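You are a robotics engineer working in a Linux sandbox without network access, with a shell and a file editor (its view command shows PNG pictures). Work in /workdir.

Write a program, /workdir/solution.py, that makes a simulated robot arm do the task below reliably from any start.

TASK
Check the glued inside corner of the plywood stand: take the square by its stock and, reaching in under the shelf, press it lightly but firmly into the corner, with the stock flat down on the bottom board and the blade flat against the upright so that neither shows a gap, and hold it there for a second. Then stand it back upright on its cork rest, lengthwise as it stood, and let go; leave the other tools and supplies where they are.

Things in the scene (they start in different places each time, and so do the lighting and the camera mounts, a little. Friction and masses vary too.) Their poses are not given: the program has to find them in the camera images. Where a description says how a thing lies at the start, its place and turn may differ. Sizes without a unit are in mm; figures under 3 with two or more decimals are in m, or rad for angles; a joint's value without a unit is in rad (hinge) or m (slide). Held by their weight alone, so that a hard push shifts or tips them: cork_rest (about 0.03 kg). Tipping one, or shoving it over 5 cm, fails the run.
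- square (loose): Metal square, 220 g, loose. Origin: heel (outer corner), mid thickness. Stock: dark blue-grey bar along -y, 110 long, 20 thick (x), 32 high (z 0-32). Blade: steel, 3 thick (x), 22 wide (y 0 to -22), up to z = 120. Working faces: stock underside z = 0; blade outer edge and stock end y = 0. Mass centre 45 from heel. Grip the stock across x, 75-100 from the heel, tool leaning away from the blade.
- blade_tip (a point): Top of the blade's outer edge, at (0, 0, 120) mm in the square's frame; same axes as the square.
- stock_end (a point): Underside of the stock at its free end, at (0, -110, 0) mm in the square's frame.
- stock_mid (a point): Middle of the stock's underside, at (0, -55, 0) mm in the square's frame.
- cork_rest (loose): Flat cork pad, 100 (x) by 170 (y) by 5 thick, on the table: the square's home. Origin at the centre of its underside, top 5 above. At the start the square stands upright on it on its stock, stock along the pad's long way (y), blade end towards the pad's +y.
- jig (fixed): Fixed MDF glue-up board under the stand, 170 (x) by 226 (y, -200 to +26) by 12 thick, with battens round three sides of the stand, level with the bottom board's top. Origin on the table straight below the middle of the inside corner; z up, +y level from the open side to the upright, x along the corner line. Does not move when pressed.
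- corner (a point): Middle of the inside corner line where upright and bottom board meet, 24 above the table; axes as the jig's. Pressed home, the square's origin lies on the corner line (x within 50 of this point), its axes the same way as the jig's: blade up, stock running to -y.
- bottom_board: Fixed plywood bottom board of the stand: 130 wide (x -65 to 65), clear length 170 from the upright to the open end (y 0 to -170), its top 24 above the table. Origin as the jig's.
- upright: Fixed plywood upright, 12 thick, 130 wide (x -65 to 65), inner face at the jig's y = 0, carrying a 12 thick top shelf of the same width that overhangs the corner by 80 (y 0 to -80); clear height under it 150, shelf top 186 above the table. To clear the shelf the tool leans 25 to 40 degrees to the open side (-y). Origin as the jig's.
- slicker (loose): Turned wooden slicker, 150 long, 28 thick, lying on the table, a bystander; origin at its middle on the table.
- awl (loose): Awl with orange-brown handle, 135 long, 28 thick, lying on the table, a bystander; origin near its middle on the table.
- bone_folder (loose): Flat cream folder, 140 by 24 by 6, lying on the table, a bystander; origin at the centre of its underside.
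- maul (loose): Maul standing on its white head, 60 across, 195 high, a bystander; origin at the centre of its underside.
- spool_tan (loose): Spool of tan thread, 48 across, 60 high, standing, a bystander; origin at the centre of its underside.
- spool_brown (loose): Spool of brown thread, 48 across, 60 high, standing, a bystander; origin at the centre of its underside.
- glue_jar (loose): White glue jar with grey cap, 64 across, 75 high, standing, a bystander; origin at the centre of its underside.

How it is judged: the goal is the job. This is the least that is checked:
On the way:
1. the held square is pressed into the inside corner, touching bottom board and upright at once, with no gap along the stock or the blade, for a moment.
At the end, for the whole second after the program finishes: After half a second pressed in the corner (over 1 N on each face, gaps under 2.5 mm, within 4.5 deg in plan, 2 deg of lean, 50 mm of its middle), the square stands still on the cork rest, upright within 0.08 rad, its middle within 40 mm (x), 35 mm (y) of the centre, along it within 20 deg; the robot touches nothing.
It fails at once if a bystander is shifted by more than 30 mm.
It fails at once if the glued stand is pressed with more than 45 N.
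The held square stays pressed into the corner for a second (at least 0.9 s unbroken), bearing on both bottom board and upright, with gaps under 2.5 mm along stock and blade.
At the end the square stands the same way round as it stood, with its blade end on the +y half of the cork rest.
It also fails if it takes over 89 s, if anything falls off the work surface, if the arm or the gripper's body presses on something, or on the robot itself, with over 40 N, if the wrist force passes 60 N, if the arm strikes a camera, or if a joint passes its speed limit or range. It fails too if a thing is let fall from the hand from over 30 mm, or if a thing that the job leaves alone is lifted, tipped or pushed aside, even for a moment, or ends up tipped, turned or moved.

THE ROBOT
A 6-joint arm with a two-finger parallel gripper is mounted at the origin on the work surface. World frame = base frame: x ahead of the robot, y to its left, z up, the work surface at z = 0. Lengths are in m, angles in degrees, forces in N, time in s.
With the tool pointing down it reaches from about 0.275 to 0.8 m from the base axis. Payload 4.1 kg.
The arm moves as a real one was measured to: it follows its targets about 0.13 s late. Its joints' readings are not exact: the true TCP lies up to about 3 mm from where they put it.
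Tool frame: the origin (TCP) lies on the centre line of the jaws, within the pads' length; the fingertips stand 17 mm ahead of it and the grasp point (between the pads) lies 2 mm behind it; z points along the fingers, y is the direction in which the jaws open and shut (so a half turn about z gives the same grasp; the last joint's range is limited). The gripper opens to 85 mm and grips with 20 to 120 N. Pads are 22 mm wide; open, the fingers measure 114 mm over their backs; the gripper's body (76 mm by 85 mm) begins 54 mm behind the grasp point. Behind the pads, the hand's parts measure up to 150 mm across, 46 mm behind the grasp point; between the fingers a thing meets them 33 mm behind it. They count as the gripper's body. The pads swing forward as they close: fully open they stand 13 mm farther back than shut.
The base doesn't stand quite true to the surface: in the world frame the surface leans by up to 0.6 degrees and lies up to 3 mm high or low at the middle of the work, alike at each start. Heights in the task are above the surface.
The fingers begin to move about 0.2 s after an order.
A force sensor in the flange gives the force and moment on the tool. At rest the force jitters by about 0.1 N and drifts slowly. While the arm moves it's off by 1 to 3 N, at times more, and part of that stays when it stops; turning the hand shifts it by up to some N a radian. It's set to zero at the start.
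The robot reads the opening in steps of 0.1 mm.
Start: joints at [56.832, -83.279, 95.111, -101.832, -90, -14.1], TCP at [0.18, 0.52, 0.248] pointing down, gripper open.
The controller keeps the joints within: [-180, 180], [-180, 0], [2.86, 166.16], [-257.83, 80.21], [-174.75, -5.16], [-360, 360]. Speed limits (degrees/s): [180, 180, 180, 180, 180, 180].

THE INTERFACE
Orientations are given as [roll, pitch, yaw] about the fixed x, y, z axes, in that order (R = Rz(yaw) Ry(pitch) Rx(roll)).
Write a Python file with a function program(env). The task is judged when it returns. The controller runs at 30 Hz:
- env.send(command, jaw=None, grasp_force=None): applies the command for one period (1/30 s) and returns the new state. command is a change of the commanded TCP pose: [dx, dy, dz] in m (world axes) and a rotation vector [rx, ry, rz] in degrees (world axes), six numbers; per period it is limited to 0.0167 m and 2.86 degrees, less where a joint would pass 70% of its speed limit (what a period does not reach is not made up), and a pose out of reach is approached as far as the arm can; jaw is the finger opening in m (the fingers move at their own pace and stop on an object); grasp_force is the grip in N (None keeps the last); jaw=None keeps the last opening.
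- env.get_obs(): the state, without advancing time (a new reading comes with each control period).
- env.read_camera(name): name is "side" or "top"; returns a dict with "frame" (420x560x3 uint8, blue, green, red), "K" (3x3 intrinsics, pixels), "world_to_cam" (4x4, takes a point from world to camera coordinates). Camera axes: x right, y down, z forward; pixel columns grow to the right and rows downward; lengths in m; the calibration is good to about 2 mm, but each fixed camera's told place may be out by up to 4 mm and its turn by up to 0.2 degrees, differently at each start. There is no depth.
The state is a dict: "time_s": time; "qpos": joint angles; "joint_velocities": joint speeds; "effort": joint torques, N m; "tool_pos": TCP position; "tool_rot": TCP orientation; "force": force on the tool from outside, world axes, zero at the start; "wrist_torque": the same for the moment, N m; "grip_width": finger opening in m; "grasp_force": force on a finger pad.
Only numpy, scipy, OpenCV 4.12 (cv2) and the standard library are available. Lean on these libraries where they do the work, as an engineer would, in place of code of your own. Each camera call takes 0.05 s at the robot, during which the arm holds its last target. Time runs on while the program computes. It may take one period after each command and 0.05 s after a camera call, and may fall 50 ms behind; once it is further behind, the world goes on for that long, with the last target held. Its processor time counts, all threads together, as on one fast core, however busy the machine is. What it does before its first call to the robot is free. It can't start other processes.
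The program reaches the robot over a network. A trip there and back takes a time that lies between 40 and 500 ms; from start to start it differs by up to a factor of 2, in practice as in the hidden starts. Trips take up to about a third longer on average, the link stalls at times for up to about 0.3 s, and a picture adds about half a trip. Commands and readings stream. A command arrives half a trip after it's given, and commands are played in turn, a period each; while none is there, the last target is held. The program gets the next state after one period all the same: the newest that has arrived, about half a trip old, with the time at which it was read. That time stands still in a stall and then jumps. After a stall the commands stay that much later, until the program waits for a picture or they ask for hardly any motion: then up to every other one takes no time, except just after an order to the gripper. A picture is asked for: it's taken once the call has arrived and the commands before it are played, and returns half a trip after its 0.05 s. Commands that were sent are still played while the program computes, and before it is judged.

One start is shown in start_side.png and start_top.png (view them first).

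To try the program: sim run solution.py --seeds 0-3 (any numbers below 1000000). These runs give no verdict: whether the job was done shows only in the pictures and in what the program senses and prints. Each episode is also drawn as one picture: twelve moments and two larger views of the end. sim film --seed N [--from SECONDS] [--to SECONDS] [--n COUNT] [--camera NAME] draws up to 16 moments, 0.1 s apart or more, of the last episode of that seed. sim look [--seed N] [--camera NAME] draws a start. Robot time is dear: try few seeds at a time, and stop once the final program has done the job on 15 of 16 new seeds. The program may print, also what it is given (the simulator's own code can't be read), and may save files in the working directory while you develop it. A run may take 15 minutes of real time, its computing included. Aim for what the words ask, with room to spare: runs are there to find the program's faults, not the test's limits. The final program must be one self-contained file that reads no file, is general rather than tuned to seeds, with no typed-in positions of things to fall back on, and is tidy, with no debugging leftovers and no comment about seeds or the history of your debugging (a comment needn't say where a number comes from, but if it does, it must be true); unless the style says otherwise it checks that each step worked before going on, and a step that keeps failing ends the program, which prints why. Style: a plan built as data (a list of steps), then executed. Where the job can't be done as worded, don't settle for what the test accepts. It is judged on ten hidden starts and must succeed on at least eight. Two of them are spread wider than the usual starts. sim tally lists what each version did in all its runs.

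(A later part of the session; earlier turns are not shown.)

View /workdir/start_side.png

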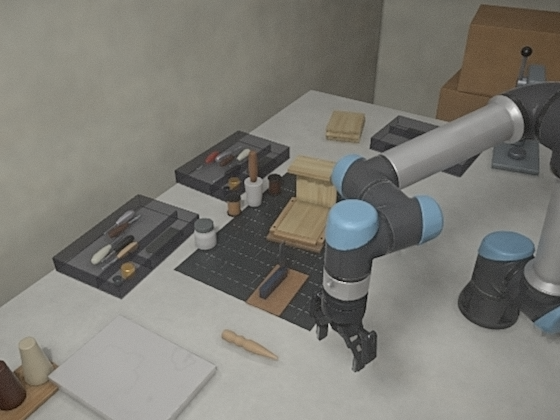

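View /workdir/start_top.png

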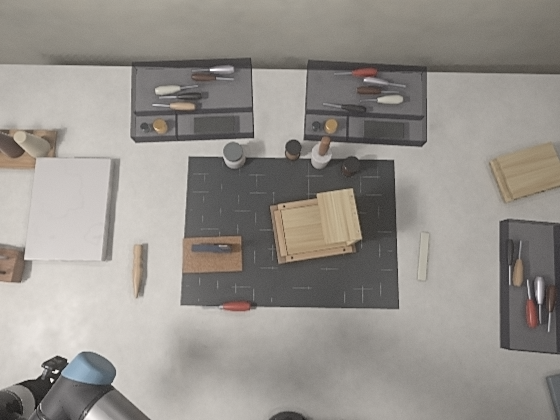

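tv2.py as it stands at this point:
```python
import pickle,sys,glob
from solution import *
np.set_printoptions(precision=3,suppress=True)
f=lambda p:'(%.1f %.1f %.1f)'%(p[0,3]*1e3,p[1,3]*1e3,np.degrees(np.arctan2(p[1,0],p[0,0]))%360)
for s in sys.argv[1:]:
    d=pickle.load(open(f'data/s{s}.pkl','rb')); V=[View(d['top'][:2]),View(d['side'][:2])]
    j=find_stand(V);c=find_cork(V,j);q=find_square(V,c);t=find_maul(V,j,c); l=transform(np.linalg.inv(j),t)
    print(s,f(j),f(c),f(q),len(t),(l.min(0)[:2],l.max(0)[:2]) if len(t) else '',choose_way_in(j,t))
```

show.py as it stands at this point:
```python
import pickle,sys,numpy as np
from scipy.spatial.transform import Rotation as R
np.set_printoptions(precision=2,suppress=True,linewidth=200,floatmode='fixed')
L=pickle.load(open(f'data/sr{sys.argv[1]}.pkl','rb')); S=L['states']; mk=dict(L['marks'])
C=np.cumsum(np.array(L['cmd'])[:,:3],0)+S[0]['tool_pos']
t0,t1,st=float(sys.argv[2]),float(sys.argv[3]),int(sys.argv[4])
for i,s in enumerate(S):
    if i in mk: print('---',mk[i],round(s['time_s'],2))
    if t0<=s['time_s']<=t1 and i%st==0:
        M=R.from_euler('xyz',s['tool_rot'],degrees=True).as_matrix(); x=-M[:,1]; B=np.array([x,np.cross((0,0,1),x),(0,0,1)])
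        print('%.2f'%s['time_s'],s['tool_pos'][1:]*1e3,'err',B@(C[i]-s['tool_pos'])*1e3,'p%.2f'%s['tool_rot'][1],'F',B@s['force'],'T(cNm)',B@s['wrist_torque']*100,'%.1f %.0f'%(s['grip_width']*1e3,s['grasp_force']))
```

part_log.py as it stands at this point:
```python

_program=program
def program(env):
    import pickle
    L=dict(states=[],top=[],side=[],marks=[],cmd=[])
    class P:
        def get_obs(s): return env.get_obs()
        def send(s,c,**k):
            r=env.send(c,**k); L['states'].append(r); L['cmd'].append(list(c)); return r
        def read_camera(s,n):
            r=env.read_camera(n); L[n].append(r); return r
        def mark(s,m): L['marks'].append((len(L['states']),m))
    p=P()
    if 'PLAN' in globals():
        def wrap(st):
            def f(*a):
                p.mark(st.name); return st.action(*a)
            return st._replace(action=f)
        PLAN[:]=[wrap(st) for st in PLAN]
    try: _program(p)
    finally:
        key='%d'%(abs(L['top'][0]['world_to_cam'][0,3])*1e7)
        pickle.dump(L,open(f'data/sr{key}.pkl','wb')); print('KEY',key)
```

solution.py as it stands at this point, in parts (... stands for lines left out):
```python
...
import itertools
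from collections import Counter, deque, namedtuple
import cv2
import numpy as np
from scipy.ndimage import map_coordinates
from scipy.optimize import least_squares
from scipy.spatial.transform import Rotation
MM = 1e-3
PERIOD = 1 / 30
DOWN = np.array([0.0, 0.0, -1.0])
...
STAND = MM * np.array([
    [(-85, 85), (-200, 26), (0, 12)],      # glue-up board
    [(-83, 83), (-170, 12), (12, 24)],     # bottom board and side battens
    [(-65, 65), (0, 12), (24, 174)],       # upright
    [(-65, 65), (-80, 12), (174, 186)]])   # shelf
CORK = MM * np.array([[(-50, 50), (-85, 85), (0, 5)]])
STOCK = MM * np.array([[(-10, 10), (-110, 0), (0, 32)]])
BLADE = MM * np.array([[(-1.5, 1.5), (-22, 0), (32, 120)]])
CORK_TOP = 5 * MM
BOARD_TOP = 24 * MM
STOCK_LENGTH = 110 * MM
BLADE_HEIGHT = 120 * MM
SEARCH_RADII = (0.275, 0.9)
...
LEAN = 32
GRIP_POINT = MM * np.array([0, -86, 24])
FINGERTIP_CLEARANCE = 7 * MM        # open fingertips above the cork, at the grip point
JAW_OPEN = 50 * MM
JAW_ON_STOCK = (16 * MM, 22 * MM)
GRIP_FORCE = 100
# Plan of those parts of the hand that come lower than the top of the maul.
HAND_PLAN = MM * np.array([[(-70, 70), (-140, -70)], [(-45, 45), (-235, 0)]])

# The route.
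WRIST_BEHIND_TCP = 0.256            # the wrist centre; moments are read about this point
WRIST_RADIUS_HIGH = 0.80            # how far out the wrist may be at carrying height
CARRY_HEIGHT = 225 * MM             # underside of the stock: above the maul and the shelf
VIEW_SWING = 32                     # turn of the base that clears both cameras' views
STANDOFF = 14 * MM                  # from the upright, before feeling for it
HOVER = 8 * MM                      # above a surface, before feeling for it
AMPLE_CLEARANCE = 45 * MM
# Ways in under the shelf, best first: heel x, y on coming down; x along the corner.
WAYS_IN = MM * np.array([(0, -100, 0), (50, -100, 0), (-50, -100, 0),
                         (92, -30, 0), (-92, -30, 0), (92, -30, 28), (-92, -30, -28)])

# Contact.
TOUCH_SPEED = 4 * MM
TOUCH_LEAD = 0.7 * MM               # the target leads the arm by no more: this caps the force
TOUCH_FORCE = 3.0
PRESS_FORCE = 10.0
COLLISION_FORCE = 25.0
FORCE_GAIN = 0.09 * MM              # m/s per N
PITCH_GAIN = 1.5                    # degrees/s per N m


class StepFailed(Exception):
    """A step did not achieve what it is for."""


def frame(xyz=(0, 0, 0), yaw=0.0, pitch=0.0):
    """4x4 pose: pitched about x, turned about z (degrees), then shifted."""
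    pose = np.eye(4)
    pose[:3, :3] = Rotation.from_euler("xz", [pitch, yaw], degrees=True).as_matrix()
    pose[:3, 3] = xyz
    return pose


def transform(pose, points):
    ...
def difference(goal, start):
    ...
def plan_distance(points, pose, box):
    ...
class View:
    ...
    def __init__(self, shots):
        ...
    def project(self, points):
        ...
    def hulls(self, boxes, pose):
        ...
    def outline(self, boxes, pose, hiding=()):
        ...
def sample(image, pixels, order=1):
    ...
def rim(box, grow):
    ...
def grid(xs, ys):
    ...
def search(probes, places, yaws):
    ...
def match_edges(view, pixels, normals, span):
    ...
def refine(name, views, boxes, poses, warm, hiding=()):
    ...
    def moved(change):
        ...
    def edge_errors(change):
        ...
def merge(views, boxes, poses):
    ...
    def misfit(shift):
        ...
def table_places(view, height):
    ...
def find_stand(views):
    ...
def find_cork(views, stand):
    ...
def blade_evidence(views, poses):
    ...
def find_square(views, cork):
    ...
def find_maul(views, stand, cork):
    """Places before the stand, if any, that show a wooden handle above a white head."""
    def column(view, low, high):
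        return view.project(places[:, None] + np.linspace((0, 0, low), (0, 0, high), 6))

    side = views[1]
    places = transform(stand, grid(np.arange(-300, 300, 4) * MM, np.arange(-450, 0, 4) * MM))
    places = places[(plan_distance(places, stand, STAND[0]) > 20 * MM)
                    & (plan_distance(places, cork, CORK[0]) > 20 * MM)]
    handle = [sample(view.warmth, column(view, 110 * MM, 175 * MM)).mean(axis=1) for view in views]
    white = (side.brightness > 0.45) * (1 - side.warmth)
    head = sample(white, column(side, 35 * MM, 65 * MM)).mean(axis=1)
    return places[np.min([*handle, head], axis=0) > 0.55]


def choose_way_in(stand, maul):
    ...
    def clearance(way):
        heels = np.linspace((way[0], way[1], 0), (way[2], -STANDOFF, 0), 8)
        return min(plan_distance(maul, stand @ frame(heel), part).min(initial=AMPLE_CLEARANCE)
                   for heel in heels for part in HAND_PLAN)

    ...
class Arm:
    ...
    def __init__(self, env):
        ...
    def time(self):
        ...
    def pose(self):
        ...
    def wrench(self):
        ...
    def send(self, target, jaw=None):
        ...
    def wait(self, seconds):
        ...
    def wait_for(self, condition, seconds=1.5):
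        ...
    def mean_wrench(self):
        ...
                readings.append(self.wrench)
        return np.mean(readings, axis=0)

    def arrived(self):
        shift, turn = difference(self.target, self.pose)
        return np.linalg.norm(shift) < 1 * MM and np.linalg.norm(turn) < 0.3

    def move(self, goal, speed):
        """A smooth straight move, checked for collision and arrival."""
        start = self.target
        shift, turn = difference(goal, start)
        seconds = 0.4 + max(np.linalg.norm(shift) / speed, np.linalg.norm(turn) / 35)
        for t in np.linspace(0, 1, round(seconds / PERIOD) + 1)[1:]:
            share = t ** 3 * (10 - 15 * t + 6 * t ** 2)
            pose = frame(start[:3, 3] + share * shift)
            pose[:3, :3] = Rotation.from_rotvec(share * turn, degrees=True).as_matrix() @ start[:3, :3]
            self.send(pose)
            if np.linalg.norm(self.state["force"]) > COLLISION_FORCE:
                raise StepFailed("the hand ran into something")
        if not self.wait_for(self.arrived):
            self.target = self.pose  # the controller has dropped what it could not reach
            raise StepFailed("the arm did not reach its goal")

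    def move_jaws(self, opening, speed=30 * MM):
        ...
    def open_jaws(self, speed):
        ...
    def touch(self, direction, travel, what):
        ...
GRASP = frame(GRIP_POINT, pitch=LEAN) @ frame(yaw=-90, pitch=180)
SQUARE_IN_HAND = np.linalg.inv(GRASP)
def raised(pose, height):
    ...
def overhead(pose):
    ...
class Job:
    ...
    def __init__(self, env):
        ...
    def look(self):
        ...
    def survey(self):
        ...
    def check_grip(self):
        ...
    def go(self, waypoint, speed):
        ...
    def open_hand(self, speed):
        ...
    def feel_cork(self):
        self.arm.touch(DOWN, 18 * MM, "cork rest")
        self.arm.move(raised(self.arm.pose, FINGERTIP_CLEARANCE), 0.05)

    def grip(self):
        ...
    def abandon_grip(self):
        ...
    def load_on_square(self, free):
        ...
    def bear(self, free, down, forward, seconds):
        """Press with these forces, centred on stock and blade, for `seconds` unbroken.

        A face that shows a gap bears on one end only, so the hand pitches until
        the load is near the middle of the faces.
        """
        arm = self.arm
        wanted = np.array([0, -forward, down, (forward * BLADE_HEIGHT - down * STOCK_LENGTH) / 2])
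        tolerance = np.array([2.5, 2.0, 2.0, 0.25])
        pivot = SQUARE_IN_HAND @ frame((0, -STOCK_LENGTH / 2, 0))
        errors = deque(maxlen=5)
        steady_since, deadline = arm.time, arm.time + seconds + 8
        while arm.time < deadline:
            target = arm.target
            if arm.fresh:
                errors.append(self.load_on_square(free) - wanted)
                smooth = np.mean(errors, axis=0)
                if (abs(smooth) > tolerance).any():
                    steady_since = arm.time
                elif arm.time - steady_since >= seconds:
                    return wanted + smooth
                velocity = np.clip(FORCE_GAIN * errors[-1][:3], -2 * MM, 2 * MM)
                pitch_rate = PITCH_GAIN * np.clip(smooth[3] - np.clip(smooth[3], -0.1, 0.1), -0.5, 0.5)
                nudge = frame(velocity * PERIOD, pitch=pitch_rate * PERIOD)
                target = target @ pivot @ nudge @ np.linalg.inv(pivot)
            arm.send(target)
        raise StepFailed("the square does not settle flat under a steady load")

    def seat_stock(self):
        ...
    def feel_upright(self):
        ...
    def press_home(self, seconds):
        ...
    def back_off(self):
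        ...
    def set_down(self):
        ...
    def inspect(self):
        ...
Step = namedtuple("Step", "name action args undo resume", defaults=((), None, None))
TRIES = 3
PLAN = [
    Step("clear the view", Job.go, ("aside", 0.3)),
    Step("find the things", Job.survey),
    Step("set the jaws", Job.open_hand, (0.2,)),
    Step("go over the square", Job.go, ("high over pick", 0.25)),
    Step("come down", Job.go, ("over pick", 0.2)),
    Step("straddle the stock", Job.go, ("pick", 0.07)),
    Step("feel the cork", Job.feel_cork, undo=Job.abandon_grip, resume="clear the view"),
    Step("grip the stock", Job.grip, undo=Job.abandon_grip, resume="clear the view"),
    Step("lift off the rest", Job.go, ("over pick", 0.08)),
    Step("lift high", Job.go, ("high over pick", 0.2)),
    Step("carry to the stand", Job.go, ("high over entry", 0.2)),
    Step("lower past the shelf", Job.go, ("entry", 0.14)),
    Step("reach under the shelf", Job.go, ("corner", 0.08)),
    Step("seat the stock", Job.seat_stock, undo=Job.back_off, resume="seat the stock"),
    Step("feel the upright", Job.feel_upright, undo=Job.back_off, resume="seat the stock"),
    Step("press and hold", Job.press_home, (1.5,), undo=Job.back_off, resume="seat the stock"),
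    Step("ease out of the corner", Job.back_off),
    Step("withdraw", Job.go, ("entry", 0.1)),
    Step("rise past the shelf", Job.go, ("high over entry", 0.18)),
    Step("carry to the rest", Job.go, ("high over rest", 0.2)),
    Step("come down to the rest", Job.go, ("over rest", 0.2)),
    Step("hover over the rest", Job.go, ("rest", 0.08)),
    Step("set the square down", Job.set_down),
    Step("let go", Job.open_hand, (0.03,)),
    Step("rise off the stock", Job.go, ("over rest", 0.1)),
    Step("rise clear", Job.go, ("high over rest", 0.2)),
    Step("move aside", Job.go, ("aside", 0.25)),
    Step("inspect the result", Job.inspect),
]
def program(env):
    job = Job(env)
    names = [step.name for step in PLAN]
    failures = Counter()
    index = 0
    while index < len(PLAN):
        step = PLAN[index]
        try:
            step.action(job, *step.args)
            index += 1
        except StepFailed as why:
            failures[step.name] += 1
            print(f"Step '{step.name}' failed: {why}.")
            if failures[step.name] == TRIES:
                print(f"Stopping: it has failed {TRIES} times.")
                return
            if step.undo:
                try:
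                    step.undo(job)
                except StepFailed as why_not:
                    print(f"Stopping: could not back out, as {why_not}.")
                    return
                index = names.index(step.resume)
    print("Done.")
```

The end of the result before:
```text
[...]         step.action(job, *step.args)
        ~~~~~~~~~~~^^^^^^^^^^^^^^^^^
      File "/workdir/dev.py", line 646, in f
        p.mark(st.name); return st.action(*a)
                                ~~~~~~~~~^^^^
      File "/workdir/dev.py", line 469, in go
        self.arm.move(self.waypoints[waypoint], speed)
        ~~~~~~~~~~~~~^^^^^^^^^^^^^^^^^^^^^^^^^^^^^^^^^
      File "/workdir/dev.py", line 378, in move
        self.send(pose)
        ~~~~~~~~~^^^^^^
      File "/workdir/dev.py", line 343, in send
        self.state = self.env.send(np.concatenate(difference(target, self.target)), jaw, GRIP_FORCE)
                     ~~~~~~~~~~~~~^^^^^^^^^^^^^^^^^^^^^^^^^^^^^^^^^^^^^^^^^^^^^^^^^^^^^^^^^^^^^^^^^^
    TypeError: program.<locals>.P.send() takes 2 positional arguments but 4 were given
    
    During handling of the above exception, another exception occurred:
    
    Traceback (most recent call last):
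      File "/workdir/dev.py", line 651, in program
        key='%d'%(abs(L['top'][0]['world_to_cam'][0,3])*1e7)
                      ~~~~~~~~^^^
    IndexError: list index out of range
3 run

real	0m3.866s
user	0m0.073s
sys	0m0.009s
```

```bash
cd /workdir; sed -i 's/def send(s,c,\*\*k)/def send(s,c,*a,**k)/; s/env.send(c,\*\*k)/env.send(c,*a,**k)/' part_log.py; cat solution.py part_log.py > dev.py; time sim run dev.py --seeds 119,121,125
```

```text
seed 119: ran (68.27 s, 1.07 s of it while the program computed)
  peaks (forces smoothed over 0.04 s; joint_speed as a share of its limit): {'wrist_N': 12.39, 'joint_speed': 0.25}
  printed:
    Held in the corner for 1.5 s: 9.0 N down, 10.0 N forward.
    The square stands 1.4 mm and 0.2 degrees from the middle of its rest.
    Done.
    KEY 586697
seed 121: ran (66.76 s, 1.27 s of it while the program computed)
  peaks (forces smoothed over 0.04 s; joint_speed as a share of its limit): {'wrist_N': 12.33, 'joint_speed': 0.27}
  printed:
    Held in the corner for 1.5 s: 9.0 N down, 10.4 N forward.
    The square stands 4.2 mm and 0.8 degrees from the middle of its rest.
    Done.
    KEY 319879
seed 125: ran (65.63 s, 1.4 s of it while the program computed)
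  peaks (forces smoothed over 0.04 s; joint_speed as a share of its limit): {'wrist_N': 11.72, 'joint_speed': 0.24}
  printed:
    Held in the corner for 1.5 s: 9.3 N down, 9.7 N forward.
    The square stands 1.0 mm and 0.4 degrees from the middle of its rest.
    Done.
    KEY 570827
seed 119 drawn, picture: /workdir/pics/film_16_119.png
seed 121 drawn, picture: /workdir/pics/film_16_121.png
seed 125 drawn, picture: /workdir/pics/film_16_125.png
3 run

real	3m56.618s
user	0m0.058s
sys	0m0.029s
```

```bash
cd /workdir; python3 tv2.py r586697 r319879 r570827; python3 show.py 319879 0 0 5 | tr '\n' ' '; cat > load.py <<'E'
import pickle,sys
from solution import *
np.set_printoptions(precision=2,suppress=True,floatmode='fixed')
L=pickle.load(open(f'data/sr{sys.argv[1]}.pkl','rb')); S=L['states']; M=L['marks']+[(len(S),'')]
class E:
    def get_obs(s): return S[0]
J=Job(E())
for (i,n),(k,_) in zip(M,M[1:]):
    if any(n.startswith(a) for a in sys.argv[3:]):
        o=0 if n.startswith(('grip','let')) else 12
        free=np.mean([[s['force'],s['wrist_torque']] for s in S[i+o:i+o+8]],0); print('--',n)
        for s in S[i:k:int(sys.argv[2])]:
            J.arm.state=s; print('%.2f'%s['time_s'],s['tool_pos']*1e3,'%.2f'%s['tool_rot'][1],J.load_on_square(free),round(s['grip_width']*1e3,1))
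E
python3 load.py 319879 6 grip seat press 'set the sq' let
cat > ba.py <<'E'
import pickle,sys,cv2,numpy as np
R=[]
for k in sys.argv[1:]:
    L=pickle.load(open(f'data/sr{k}.pkl','rb')); a,b=L['top'][0]['frame'],L['top'][-1]['frame']
    R.append(np.vstack([b[100:340,115:445],(cv2.absdiff(a,b).astype(int)*4).clip(0,255).astype(np.uint8)[100:340,115:445],L['side'][-1]['frame'][130:370,130:460]]))
R+=[R[0]*0]*(-len(R)%6 if len(R)>6 else 0)
cv2.imwrite('m.png',np.vstack([np.hstack(R[i:i+6]) for i in range(0,len(R),6)]))
E
python3 ba.py 586697 319879 570827
```

View /workdir/pics/film_16_121.png

View /workdir/m.png

```text
r586697 (641.6 -180.9 164.2) (519.8 217.2 157.7) (492.8 156.6 162.5) 52 (array([-0.072, -0.314]), array([-0.032, -0.29 ])) [ 0.092 -0.03   0.028]
r319879 (533.9 -203.6 177.9) (609.6 276.7 174.9) (614.8 231.7 178.1) 31 (array([-0.108, -0.274]), array([-0.08 , -0.254])) [ 0.092 -0.03   0.028]
r570827 (632.6 -128.6 165.6) (555.6 329.0 17.3) (576.2 286.8 201.5) 30 (array([-0.06 , -0.358]), array([ 0.2 , -0.31])) [ 0.092 -0.03   0.   ]
--- clear the view 0.0 0.00 [519.81 248.31] err [0.04 0.01 0.00] p-0.00 F [0.00 0.00 0.00] T(cNm) [-0.21  0.02 -0.14] 85.4 0 --- set the jaws 3.58 --- go over the square 4.15 --- come down 7.72 --- straddle the stock 9.12 --- feel the cork 10.32 --- grip the stock 15.48 --- lift off the rest 17.18 --- lift high 18.42 --- carry to the stand 19.85 --- lower past the shelf 22.55 --- reach under the shelf 24.38 --- seat the stock 25.72 --- feel the upright 32.38 --- press and hold 38.75 --- ease out of the corner 43.48 --- withdraw 44.45 --- rise past the shelf 45.65 --- carry to the rest 47.28 --- come down to the rest 49.92 --- hover over the rest 51.25 --- set the square down 52.38 --- let go 57.18 --- rise off the stock 58.55 --- rise clear 59.68 --- move aside 61.05 -- grip the stock
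15.48 [617.84 317.69  25.44] 32.00 [ 0.23  0.14  0.16 -0.06] 50.0
15.68 [617.82 317.67  25.54] 32.00 [-0.12 -0.01  0.09 -0.03] 50.0
15.88 [617.82 317.67  25.54] 32.00 [-0.03 -0.14  0.24 -0.02] 47.7
16.08 [617.82 317.67  25.54] 32.00 [-0.15 -0.17 -0.06  0.05] 41.9
16.28 [617.82 317.68  25.55] 32.00 [-0.06  0.06 -0.13 -0.00] 36.0
16.48 [617.82 317.67  25.54] 32.00 [ 0.13  0.27 -0.04 -0.07] 30.2
16.68 [617.75 317.71  25.57] 32.00 [ 2.11 -0.63  0.49  0.12] 24.4
16.88 [617.84 317.72  25.71] 32.00 [ 1.20 -0.99  3.46 -0.12] 19.4
17.08 [617.88 317.76  25.84] 32.00 [ 0.58 -0.38  2.36 -0.17] 18.5
-- seat the stock
25.72 [ 509.02 -102.41   55.75] 31.97 [-0.48  0.23  0.10 -0.08] 18.5
25.92 [ 509.49 -102.54   55.72] 31.97 [ 0.21  0.06  0.08 -0.04] 18.5
26.12 [ 509.52 -102.53   55.73] 31.97 [-0.25 -0.09 -0.27  0.08] 18.5
26.32 [ 509.52 -102.54   55.73] 31.97 [-0.09  0.39  0.04 -0.11] 18.5
26.52 [ 509.52 -102.53   55.23] 31.97 [-0.49  0.12  0.12 -0.06] 18.5
26.72 [ 509.52 -102.54   54.66] 31.97 [-0.52  0.09  0.59 -0.15] 18.5
26.92 [ 509.52 -102.53   54.08] 31.97 [-0.53 -0.43 -0.15  0.15] 18.5
27.12 [ 509.52 -102.53   53.50] 31.97 [-0.58 -0.47  0.04  0.11] 18.5
27.32 [ 509.52 -102.53   52.92] 31.97 [-0.09  0.25  0.44 -0.16] 18.5
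27.52 [ 509.52 -102.54   52.35] 31.97 [ 0.09  0.03  0.18 -0.05] 18.5
27.72 [ 509.52 -102.53   51.77] 31.97 [-0.45 -0.14 -0.26  0.08] 18.5
27.92 [ 509.52 -102.54   51.18] 31.97 [-0.72 -0.23  0.16  0.02] 18.5
28.12 [ 509.51 -102.54   50.60] 31.97 [-0.42  0.06  0.40 -0.11] 18.5
28.32 [ 509.52 -102.54   50.03] 31.97 [-0.69 -0.63  0.03  0.16] 18.5
28.52 [ 509.52 -102.54   49.45] 31.97 [-0.37 -0.34  0.16  0.05] 18.5
28.72 [ 509.51 -102.53   48.86] 31.97 [-0.11 -0.65 -0.44  0.26] 18.5
28.92 [ 509.52 -102.53   48.28] 31.97 [-0.17 -0.67 -0.36  0.25] 18.5
29.12 [ 509.52 -102.54   47.70] 31.97 [-0.09 -0.70 -0.52  0.29] 18.5
29.32 [ 509.52 -102.53   47.12] 31.97 [-0.29  0.32 -0.26 -0.03] 18.5
29.52 [ 509.52 -102.53   46.54] 31.97 [-0.51 -0.35  0.55 -0.04] 18.5
29.72 [ 509.52 -102.54   45.97] 31.97 [-0.48 -0.87  0.43  0.12] 18.5
29.92 [ 509.52 -102.53   45.39] 31.97 [-0.44 -0.46  0.23  0.07] 18.5
30.12 [ 509.51 -102.54   44.81] 31.97 [-0.51 -0.61  0.29  0.10] 18.5
30.32 [ 509.63 -102.63   44.51] 32.01 [ 0.88 -1.70  5.17 -0.16] 18.5
30.52 [ 509.73 -102.70   44.48] 32.03 [ 1.60 -1.90  8.59 -0.60] 18.5
30.72 [ 509.73 -102.69   44.48] 32.03 [ 1.72 -2.64  8.45 -0.39] 18.5
30.92 [ 509.72 -102.67   44.47] 32.03 [ 1.26 -2.57  7.85 -0.25] 18.5
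31.12 [ 509.73 -102.62   44.47] 32.04 [ 1.10 -2.19  8.25 -0.42] 18.5
31.32 [ 509.73 -102.61   44.47] 32.05 [ 0.97 -1.94  8.21 -0.39] 18.5
31.52 [ 509.71 -102.60   44.46] 32.06 [ 0.64 -1.30  8.89 -0.62] 18.5
31.72 [ 509.71 -102.60   44.46] 32.06 [ 0.76 -0.81  8.61 -0.62] 18.5
31.92 [ 509.71 -102.59   44.46] 32.06 [ 0.50 -0.82  8.73 -0.60] 18.5
32.12 [ 509.70 -102.59   44.48] 32.06 [-0.58 -0.07  5.51 -0.13] 18.5
32.32 [ 509.42 -102.34   44.80] 32.00 [-0.47 -0.64  0.24  0.10] 18.5
-- press and hold
38.75 [ 508.88 -115.50   45.53] 31.99 [ 0.26 -0.07 -0.60  0.15] 18.5
38.95 [ 508.89 -115.08   45.53] 31.99 [-0.43 -0.21 -0.45  0.16] 18.5
39.15 [ 508.90 -115.06   45.53] 31.99 [-0.06 -0.20  0.28 -0.01] 18.5
39.35 [ 508.90 -115.06   45.53] 31.99 [-0.14  0.22 -0.32  0.01] 18.5
39.55 [ 508.90 -115.06   45.54] 31.99 [ 0.01  0.10 -0.29  0.04] 18.5
39.75 [ 508.89 -115.17   45.44] 31.99 [ 0.53 -0.21 -0.08  0.07] 18.5
39.95 [ 508.88 -115.32   45.26] 31.99 [ 0.30  0.11 -0.23  0.02] 18.5
40.15 [ 508.87 -115.50   45.09] 31.99 [ 0.40  0.21  0.12 -0.08] 18.5
40.35 [ 508.86 -115.68   44.91] 31.99 [ 0.26 -0.57  0.27  0.09] 18.5
40.55 [ 508.85 -115.85   44.74] 31.99 [ 0.62 -0.24  0.32  0.03] 18.5
40.75 [ 508.88 -116.04   44.64] 32.00 [ 0.80 -0.19  1.50 -0.14] 18.5
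40.95 [ 508.90 -116.13   44.56] 32.00 [ 2.17 -3.32  4.63 -0.26] 18.5
41.15 [ 508.91 -116.16   44.52] 31.98 [ 3.49 -6.03  7.53 -0.45] 18.5
41.35 [ 508.91 -116.18   44.52] 31.88 [ 2.89 -8.08  8.17 -0.35] 18.5
41.55 [ 508.89 -116.20   44.54] 31.75 [ 2.39 -8.86  7.16 -0.08] 18.5
41.75 [ 508.87 -116.22   44.56] 31.66 [ 1.99 -9.78  7.33  0.05] 18.5
41.95 [ 508.86 -116.24   44.57] 31.65 [ 1.90 -9.30  7.93 -0.12] 18.5
42.15 [ 508.84 -116.25   44.56] 31.65 [ 1.60 -9.91  8.53 -0.10] 18.5
42.35 [ 508.84 -116.25   44.57] 31.63 [ 1.93 -9.89  8.52 -0.12] 18.5
42.55 [ 508.83 -116.26   44.56] 31.61 [  1.70 -10.03   8.58  -0.10] 18.5
42.75 [ 508.82 -116.25   44.56] 31.61 [  1.18 -10.04   8.94  -0.16] 18.5
42.95 [ 508.80 -116.26   44.55] 31.60 [  0.89 -10.30   8.53   0.02] 18.5
43.15 [ 508.80 -116.25   44.55] 31.60 [  1.24 -10.00   8.57  -0.04] 18.5
43.35 [ 508.79 -116.25   44.54] 31.60 [  1.22 -10.36   9.09  -0.07] 18.5
-- set the square down
52.38 [612.11 307.55  37.20] 32.01 [ 0.43 -0.53  0.27  0.06] 18.5
52.58 [612.17 307.58  36.71] 32.00 [-0.21  0.01  0.12 -0.02] 18.5
52.78 [612.18 307.58  36.70] 32.00 [ 0.39 -0.16 -0.12  0.06] 18.5
52.98 [612.19 307.58  36.70] 32.00 [-0.07  0.35  0.13 -0.12] 18.5
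53.18 [612.18 307.58  36.21] 32.00 [-0.17 -0.04 -0.37  0.09] 18.5
53.38 [612.19 307.57  35.64] 32.00 [-0.72 -0.23 -1.09  0.29] 18.5
53.58 [612.19 307.57  35.06] 32.00 [-0.92 -0.78  0.02  0.19] 18.5
53.78 [612.18 307.58  34.47] 32.00 [-0.25 -0.17 -0.05  0.06] 18.5
53.98 [612.18 307.58  33.90] 32.00 [-0.17  0.03 -1.15  0.24] 18.5
54.18 [612.18 307.57  33.32] 32.00 [ 0.48  0.26 -0.30  0.01] 18.5
54.38 [612.18 307.57  32.74] 32.00 [ 0.35 -0.16 -0.10  0.06] 18.5
54.58 [612.18 307.58  32.15] 32.00 [-0.04 -0.34 -0.46  0.19] 18.5
54.78 [612.18 307.57  31.57] 32.00 [ 0.37 -0.02 -0.85  0.20] 18.5
54.98 [612.18 307.58  30.99] 32.00 [ 0.31 -0.33 -0.57  0.19] 18.5
55.18 [612.18 307.57  30.41] 32.00 [ 0.54 -0.31 -0.43  0.17] 18.5
55.38 [612.18 307.58  29.82] 32.00 [ 0.56 -0.09 -0.15  0.06] 18.5
55.58 [612.18 307.57  29.24] 32.00 [ 0.12 -0.48 -0.22  0.16] 18.5
55.78 [612.18 307.57  28.66] 32.00 [ 0.09  0.09 -0.25  0.03] 18.5
55.98 [612.18 307.57  28.08] 32.00 [-0.04  0.28 -0.89  0.11] 18.5
56.18 [612.17 307.58  27.48] 32.00 [ 0.18 -0.23 -0.58  0.18] 18.5
56.38 [612.18 307.57  26.91] 32.00 [ 0.09 -0.41 -0.58  0.23] 18.5
56.58 [612.18 307.58  26.33] 32.00 [ 0.28 -0.41 -0.94  0.30] 18.5
56.78 [612.19 307.58  25.89] 32.00 [ 0.93 -0.32  2.80 -0.08] 18.5
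56.98 [612.25 307.60  25.81] 32.01 [ 2.40  0.37  6.80 -0.48] 18.5
-- let go
57.18 [612.26 307.60  25.81] 32.01 [-0.08  0.04  0.04 -0.03] 18.5
57.38 [612.26 307.60  25.81] 32.00 [ 0.28 -0.23 -0.04  0.07] 18.5
57.58 [612.32 307.58  25.54] 32.00 [-2.45 -0.24 -4.14  0.29] 21.8
57.78 [612.32 307.56  25.48] 32.00 [-2.53 -0.58 -4.55  0.46] 27.4
57.98 [612.32 307.57  25.48] 32.00 [-2.75 -0.66 -3.87  0.33] 33.2
58.18 [612.32 307.56  25.48] 32.00 [-2.29 -0.77 -3.97  0.36] 38.9
58.38 [612.32 307.57  25.48] 32.00 [-2.50 -0.92 -4.12  0.45] 44.7
```

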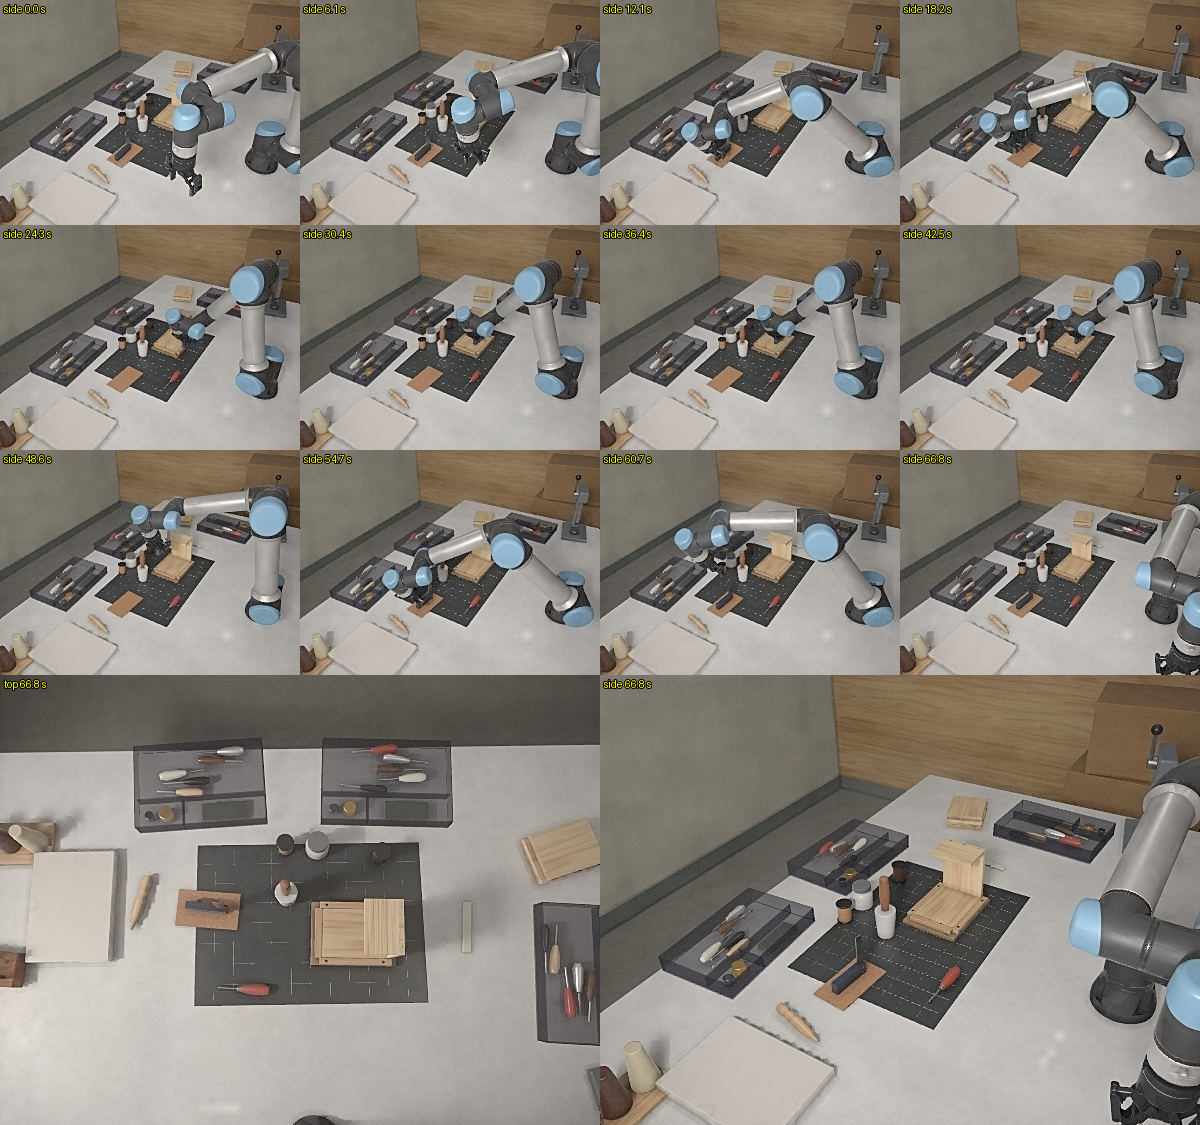

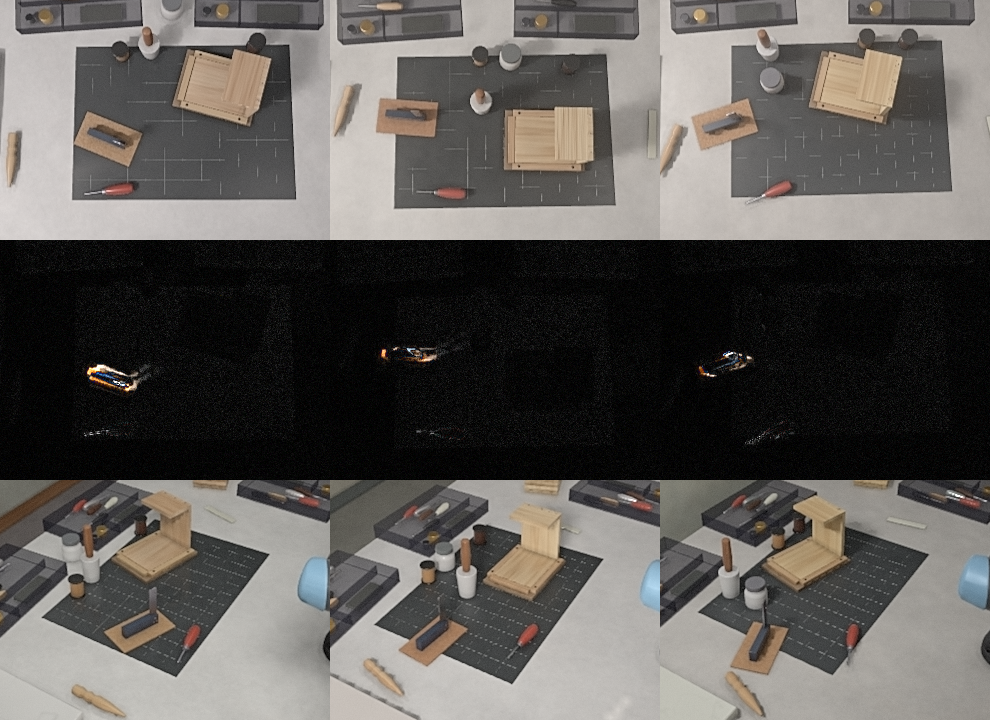

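```bash
cd /workdir; python3 - <<'E'
s=open('solution.py').read()
def rep(a,b):
    global s
    assert a in s,a
    s=s.replace(a,b)
rep("STANDOFF = 14 * MM","STANDOFF = 11 * MM")
rep("WRIST_RADIUS_HIGH = 0.80","WRIST_RADIUS_HIGH = 0.82")
rep("COLLISION_FORCE = 25.0","COLLISION_FORCE = 30.0")
rep("(92, -30, 0), (-92, -30, 0), (92, -30, 28), (-92, -30, -28)","(96, -30, 0), (-96, -30, 0), (96, -30, 25), (-96, -30, -25)")
rep("CORK[0]) > 20 * MM","CORK[0]) > 40 * MM")
rep('''what it is for."""
''','''what it is for."""


class Collision(StepFailed):
    """The hand met something on its way; such a move is not tried again."""
''')
a=s.index("    def move(self"); b=s.index("        if not self.wait_for(self.arrived)")
s=s[:a]+'''    def path_to(self, goal, seconds):
        """One target per period along a smooth, straight path."""
        start = self.target
        shift, turn = difference(goal, start)
        for t in np.linspace(0, 1, round(seconds / PERIOD) + 1)[1:]:
            share = t ** 3 * (10 - 15 * t + 6 * t ** 2)
            rotation = Rotation.from_rotvec(share * turn, degrees=True).as_matrix()
            pose = frame(start[:3, 3] + share * shift)
            pose[:3, :3] = rotation @ start[:3, :3]
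            yield pose

    def move(self, goal, speed):
        """A move at about this mean speed, checked for collision and arrival."""
        distance, angle = np.linalg.norm(difference(goal, self.target), axis=1)
        for pose in self.path_to(goal, 0.4 + max(distance / speed, angle / TURN_SPEED)):
            self.send(pose)
            if np.linalg.norm(self.state["force"]) > COLLISION_FORCE:
                for back in self.path_to(self.pose, 0.3):
                    self.send(back)
                raise Collision("the hand ran into something")
'''+s[b:]
rep("AMPLE_CLEARANCE = 45 * MM\n","AMPLE_CLEARANCE = 45 * MM           # between the hand and the maul's handle\nTURN_SPEED = 35\n")
rep('''FINGERTIP_CLEARANCE), 0.05)
''','''FINGERTIP_CLEARANCE), 0.05)
        self.waypoints["rest"][2, 3] = self.arm.target[2, 3] + HOVER / 2
''')
rep('''            if failures[step.name] == TRIES:
                print(f"Stopping: it has failed {TRIES} times.")''','''            if isinstance(why, Collision) or failures[step.name] == TRIES:
                print(f"Stopping after {failures[step.name]} failure(s) of this step.")''')
rep('''                pitch_rate = PITCH_GAIN * np.clip(smooth[3] - np.clip(smooth[3], -0.1, 0.1), -0.5, 0.5)
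''','''                off_centre = smooth[3] - np.clip(smooth[3], -0.1, 0.1)
                pitch_rate = PITCH_GAIN * np.clip(off_centre, -0.5, 0.5)
''')
rep('''        return min(plan_distance(maul, stand @ frame(heel), part).min(initial=AMPLE_CLEARANCE)
                   for heel in heels for part in HAND_PLAN)
''','''        gaps = [plan_distance(maul, stand @ frame(heel), part)
                for heel in heels for part in HAND_PLAN]
        return np.min(gaps, initial=AMPLE_CLEARANCE)
''')
open('solution.py','w').write(s)
E
python3 tv2.py r586697 r319879 r570827
cat > inject.py <<'E'

_sv=Job.survey; _n=[0]
def _survey(job):
    _sv(job)
    sign=1 if job.stand[0,3]>0.55 else -1
    print('inject pitch',1.5*sign)
    job.waypoints['corner']=job.waypoints['corner']@SQUARE_IN_HAND@frame((0,-.055,0))@frame(pitch=1.5*sign)@frame((0,.055,0))@GRASP
def _grip(job):
    Job.grip(job); _n[0]+=1
    if _n[0]==1 and job.stand[0,3]>0.55: raise StepFailed('injected')
PLAN[:]=[s._replace(action={Job.survey:_survey,Job.grip:_grip}.get(s.action,s.action)) for s in PLAN]
E
cat solution.py inject.py part_log.py > dev_inj.py; time sim run dev_inj.py --seeds 1,6; python3 load.py 477269 9 seat press; python3 load.py 184626 9 seat press
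```

```text
r586697 (641.6 -180.9 164.2) (519.8 217.2 157.7) (492.8 156.6 162.5) 52 (array([-0.072, -0.314]), array([-0.032, -0.29 ])) [ 0.096 -0.03   0.025]
r319879 (533.9 -203.6 177.9) (609.6 276.7 174.9) (614.8 231.7 178.1) 31 (array([-0.108, -0.274]), array([-0.08 , -0.254])) [ 0.096 -0.03   0.025]
r570827 (632.6 -128.6 165.6) (555.6 329.0 17.3) (576.2 286.8 201.5) 29 (array([-0.06 , -0.358]), array([-0.036, -0.338])) [ 0.096 -0.03   0.   ]
seed 1: ran (62.55 s, 0.78 s of it while the program computed)
  peaks (forces smoothed over 0.04 s; joint_speed as a share of its limit): {'wrist_N': 10.99, 'joint_speed': 0.29}
  printed:
    inject pitch -1.5
    Held in the corner for 1.5 s: 9.4 N down, 9.8 N forward.
    The square stands 3.1 mm and 0.8 degrees from the middle of its rest.
    Done.
    KEY 477269
seed 6: ran (90.09 s, 1.71 s of it while the program computed)
  peaks (forces smoothed over 0.04 s; joint_speed as a share of its limit): {'wrist_N': 11.71, 'joint_speed': 0.27}
  printed:
    inject pitch 1.5
    Step 'grip the stock' failed: injected.
    inject pitch 1.5
    Held in the corner for 1.5 s: 9.0 N down, 9.6 N forward.
    The square stands 2.0 mm and 0.7 degrees from the middle of its rest.
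    Done.
    KEY 184626
seed 1 drawn, picture: /workdir/pics/film_18_1.png
seed 6 drawn, picture: /workdir/pics/film_18_6.png
2 run
-- seat the stock
23.62 [494.41  20.63  56.59] 30.49 [ 0.37  0.44  0.41 -0.16] 18.5
23.92 [494.51  20.17  56.58] 30.48 [ 0.18  0.22  0.04 -0.06] 18.5
24.22 [494.50  20.17  56.57] 30.48 [ 0.08 -0.36  0.06  0.07] 18.5
24.52 [494.50  20.17  55.75] 30.48 [ 0.09 -0.45 -0.36  0.20] 18.5
24.82 [494.50  20.17  54.82] 30.48 [ 0.39 -0.10  0.35 -0.07] 18.5
25.12 [494.50  20.17  53.87] 30.48 [ 0.02  0.07  0.36 -0.11] 18.5
25.43 [494.50  20.17  52.96] 30.48 [ 0.45 -0.22  0.88 -0.15] 18.5
25.73 [494.50  20.17  52.04] 30.48 [-0.41  0.12  0.58 -0.15] 18.5
26.02 [494.50  20.17  51.12] 30.48 [-0.15  0.39  0.23 -0.14] 18.5
26.32 [494.50  20.18  50.20] 30.48 [-0.49  0.25  0.33 -0.14] 18.5
26.62 [494.50  20.17  49.29] 30.48 [ 0.40  0.50  0.25 -0.17] 18.5
26.93 [494.50  20.17  48.35] 30.48 [ 0.37  0.70  1.23 -0.43] 18.5
27.22 [494.51  20.17  47.47] 30.48 [ 0.18  1.30  0.26 -0.35] 18.5
27.52 [494.61  20.12  46.70] 30.50 [ 1.36 -0.12  2.99 -0.18] 18.5
27.82 [494.73  20.07  46.40] 30.52 [ 1.39 -1.14  5.82 -0.27] 18.5
28.12 [494.73  20.13  46.38] 30.54 [ 0.81 -0.80  5.25 -0.23] 18.5
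28.43 [494.72  20.17  46.22] 30.65 [ 0.88 -0.11  5.20 -0.35] 18.5
28.72 [494.71  20.21  46.06] 30.74 [ 0.52 -0.40  5.42 -0.30] 18.5
29.02 [494.70  20.25  45.91] 30.83 [ 0.08 -1.16  5.42 -0.08] 18.5
29.32 [494.68  20.32  45.72] 30.96 [ 0.16 -0.56  5.17 -0.13] 18.5
29.62 [494.67  20.38  45.49] 31.13 [ 0.06 -0.01  5.03 -0.18] 18.5
29.93 [494.66  20.45  45.29] 31.27 [ 0.46  0.21  5.29 -0.29] 18.5
30.22 [494.65  20.49  45.11] 31.37 [ 0.56 -0.42  5.43 -0.16] 18.5
30.52 [494.64  20.54  44.96] 31.47 [ 0.04 -0.54  5.28 -0.09] 18.5
30.82 [494.62  20.59  44.76] 31.61 [-0.29 -0.59  5.22 -0.03] 18.5
31.12 [494.62  20.65  44.58] 31.78 [ 0.34 -0.03  6.22 -0.28] 18.5
31.43 [494.63  20.67  44.54] 31.91 [ 2.09 -0.13  9.58 -0.83] 18.5
31.73 [494.62  20.61  44.54] 31.91 [ 1.77  0.98  8.55 -0.81] 18.5
32.02 [494.61  20.62  44.53] 31.85 [ 0.85  0.01  7.73 -0.47] 18.5
32.33 [494.60  20.59  44.54] 31.85 [ 1.81  0.13  9.26 -0.74] 18.5
32.62 [494.59  20.59  44.53] 31.85 [ 1.28 -0.17  9.09 -0.62] 18.5
32.92 [494.40  20.65  44.68] 31.81 [-0.14  1.18  3.62 -0.34] 18.5
-- press and hold
38.39 [495.95  10.22  45.57] 31.76 [ 0.00  0.39  0.27 -0.15] 18.5
38.68 [495.89  10.58  45.57] 31.76 [ 0.28 -0.12 -0.02  0.03] 18.5
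38.99 [495.88  10.59  45.57] 31.76 [-0.03  0.25  0.36 -0.14] 18.5
39.29 [495.89  10.53  45.54] 31.76 [ 0.20 -0.09 -0.28  0.08] 18.5
39.59 [495.92  10.31  45.29] 31.76 [ 0.16 -0.67  0.38  0.08] 18.5
39.89 [495.99  10.04  45.07] 31.77 [ 0.92 -1.31  0.95  0.20] 18.5
40.18 [496.09   9.78  44.92] 31.78 [ 0.76 -0.93  1.71  0.11] 18.5
40.49 [496.17   9.52  44.79] 31.79 [ 1.01 -1.68  3.01  0.16] 18.5
40.78 [496.23   9.31  44.66] 31.79 [ 0.89 -2.57  4.11  0.14] 18.5
41.08 [496.25   9.23  44.58] 31.79 [ 1.86 -5.49  7.28 -0.05] 18.5
41.39 [496.26   9.20  44.57] 31.78 [ 3.03 -8.11  9.30 -0.04] 18.5
41.68 [496.24   9.18  44.57] 31.74 [ 2.07 -8.80  9.29 -0.04] 18.5
41.99 [496.23   9.17  44.57] 31.71 [ 1.40 -9.24  9.06  0.06] 18.5
42.29 [496.23   9.16  44.58] 31.71 [ 1.42 -9.34  9.41 -0.05] 18.5
42.58 [496.22   9.15  44.57] 31.70 [ 1.23 -9.50  9.79 -0.13] 18.5
42.88 [496.21   9.15  44.57] 31.70 [ 1.07 -9.44  8.94  0.04] 18.5
-- seat the stock
48.15 [604.29 -21.47  54.99] 33.48 [-0.12  0.39  0.17 -0.13] 18.5
48.45 [604.25 -21.83  54.98] 33.49 [ 0.17  0.14 -0.11 -0.01] 18.5
48.75 [604.24 -21.83  54.97] 33.49 [-0.17 -0.11  0.10  0.01] 18.5
49.05 [604.24 -21.83  54.32] 33.49 [-0.51 -0.25 -0.81  0.22] 18.5
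49.35 [604.25 -21.83  53.57] 33.49 [-0.30  0.29 -0.81  0.09] 18.5
49.65 [604.25 -21.83  52.80] 33.49 [-0.30  0.86 -0.91 -0.02] 18.5
49.95 [604.25 -21.83  52.03] 33.49 [-0.04  0.67 -0.87  0.01] 18.5
50.25 [604.25 -21.83  51.26] 33.49 [-0.34  0.40 -0.62  0.02] 18.5
50.55 [604.24 -21.84  50.48] 33.49 [-1.12  0.41 -0.30 -0.05] 18.5
50.85 [604.24 -21.83  49.70] 33.49 [-1.06  0.56 -0.03 -0.13] 18.5
51.15 [604.25 -21.84  48.95] 33.49 [-0.54  0.57 -0.91  0.05] 18.5
51.45 [604.24 -21.83  48.17] 33.49 [-0.56  0.29 -0.31  0.00] 18.5
51.75 [604.25 -21.83  47.40] 33.49 [-0.56  0.86 -0.05 -0.19] 18.5
52.05 [604.25 -21.83  46.63] 33.49 [ 0.21  0.58 -0.11 -0.11] 18.5
52.35 [604.25 -21.83  45.86] 33.49 [-0.74  0.89 -0.13 -0.19] 18.5
52.65 [604.25 -21.83  45.09] 33.49 [-0.26  0.97  0.21 -0.27] 18.5
52.95 [604.37 -21.90  44.70] 33.51 [ 2.13  0.12  6.12 -0.74] 18.5
53.25 [604.43 -21.91  44.68] 33.51 [ 2.85  0.34  7.36 -0.91] 18.5
53.55 [604.41 -21.90  44.65] 33.48 [ 2.47  0.09  7.42 -0.94] 18.5
53.85 [604.38 -21.93  44.63] 33.38 [ 1.37  0.06  6.39 -0.80] 18.5
54.15 [604.36 -21.96  44.60] 33.26 [ 0.59 -0.21  6.07 -0.73] 18.5
54.45 [604.35 -22.00  44.55] 33.20 [ 1.12 -0.45  6.31 -0.68] 18.5
54.75 [604.35 -22.03  44.54] 33.17 [ 1.05  0.32  7.46 -0.97] 18.5
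55.05 [604.33 -22.03  44.49] 33.09 [ 0.86  0.17  6.83 -0.89] 18.5
55.35 [604.31 -22.09  44.46] 32.96 [ 0.34  0.28  6.13 -0.85] 18.5
55.65 [604.30 -22.13  44.41] 32.86 [-0.30  0.59  5.92 -0.88] 18.5
55.95 [604.30 -22.16  44.37] 32.78 [ 0.33  0.33  6.61 -0.92] 18.5
56.25 [604.30 -22.21  44.34] 32.67 [ 0.70 -0.02  7.06 -0.98] 18.5
56.55 [604.28 -22.27  44.30] 32.52 [ 0.37 -0.37  6.76 -0.90] 18.5
56.85 [604.27 -22.31  44.26] 32.38 [-0.14 -0.38  5.95 -0.75] 18.5
57.15 [604.27 -22.34  44.23] 32.31 [ 0.25 -0.63  6.61 -0.77] 18.5
57.45 [604.27 -22.36  44.21] 32.23 [ 0.67 -0.77  6.41 -0.64] 18.5
57.75 [604.27 -22.38  44.21] 32.18 [ 0.82 -0.57  7.85 -0.88] 18.5
58.05 [604.26 -22.39  44.20] 32.15 [ 1.21 -0.67  8.18 -0.81] 18.5
58.35 [604.25 -22.37  44.19] 32.09 [ 0.58 -1.16  8.30 -0.74] 18.5
58.65 [604.25 -22.39  44.20] 32.07 [ 0.86 -1.56  8.65 -0.56] 18.5
58.95 [604.04 -22.36  44.31] 32.05 [-0.22  1.02  0.32 -0.05] 18.5
-- press and hold
64.72 [602.42 -32.02  45.20] 32.04 [ 0.23 -0.40  0.12  0.07] 18.5
65.02 [602.50 -31.43  45.19] 32.04 [ 0.14  0.20 -0.27  0.02] 18.5
65.32 [602.51 -31.42  45.19] 32.04 [ 0.30 -0.16 -0.20  0.07] 18.5
65.62 [602.51 -31.43  45.18] 32.04 [-0.26 -0.18 -0.08  0.06] 18.5
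65.92 [602.48 -31.64  44.99] 32.04 [ 0.08  0.16  0.31 -0.09] 18.5
66.22 [602.44 -31.91  44.71] 32.03 [ 1.03  0.55  0.10 -0.15] 18.5
66.52 [602.39 -32.20  44.48] 32.00 [ 0.12 -0.14  0.24  0.03] 18.5
66.82 [602.40 -32.46  44.34] 32.00 [ 0.40 -1.02  1.74 -0.02] 18.5
67.12 [602.42 -32.53  44.28] 31.97 [ 1.51 -3.89  4.91 -0.14] 18.5
67.42 [602.41 -32.56  44.26] 31.93 [ 2.04 -5.96  6.86 -0.19] 18.5
67.72 [602.39 -32.57  44.25] 31.83 [ 1.96 -8.21  7.09  0.04] 18.5
68.02 [602.39 -32.61  44.26] 31.80 [ 1.70 -8.96  8.31 -0.01] 18.5
68.32 [602.37 -32.61  44.25] 31.79 [ 1.38 -9.21  8.50 -0.01] 18.5
68.51 [602.37 -32.60  44.25] 31.79 [ 1.61 -9.58  8.65  0.04] 18.5
68.92 [602.35 -32.61  44.24] 31.79 [ 1.43 -9.49  8.68 -0.00] 18.5
69.22 [602.34 -32.62  44.23] 31.79 [ 1.29 -9.86  9.45 -0.09] 18.5

real	4m50.964s
user	0m0.063s
sys	0m0.012s
```

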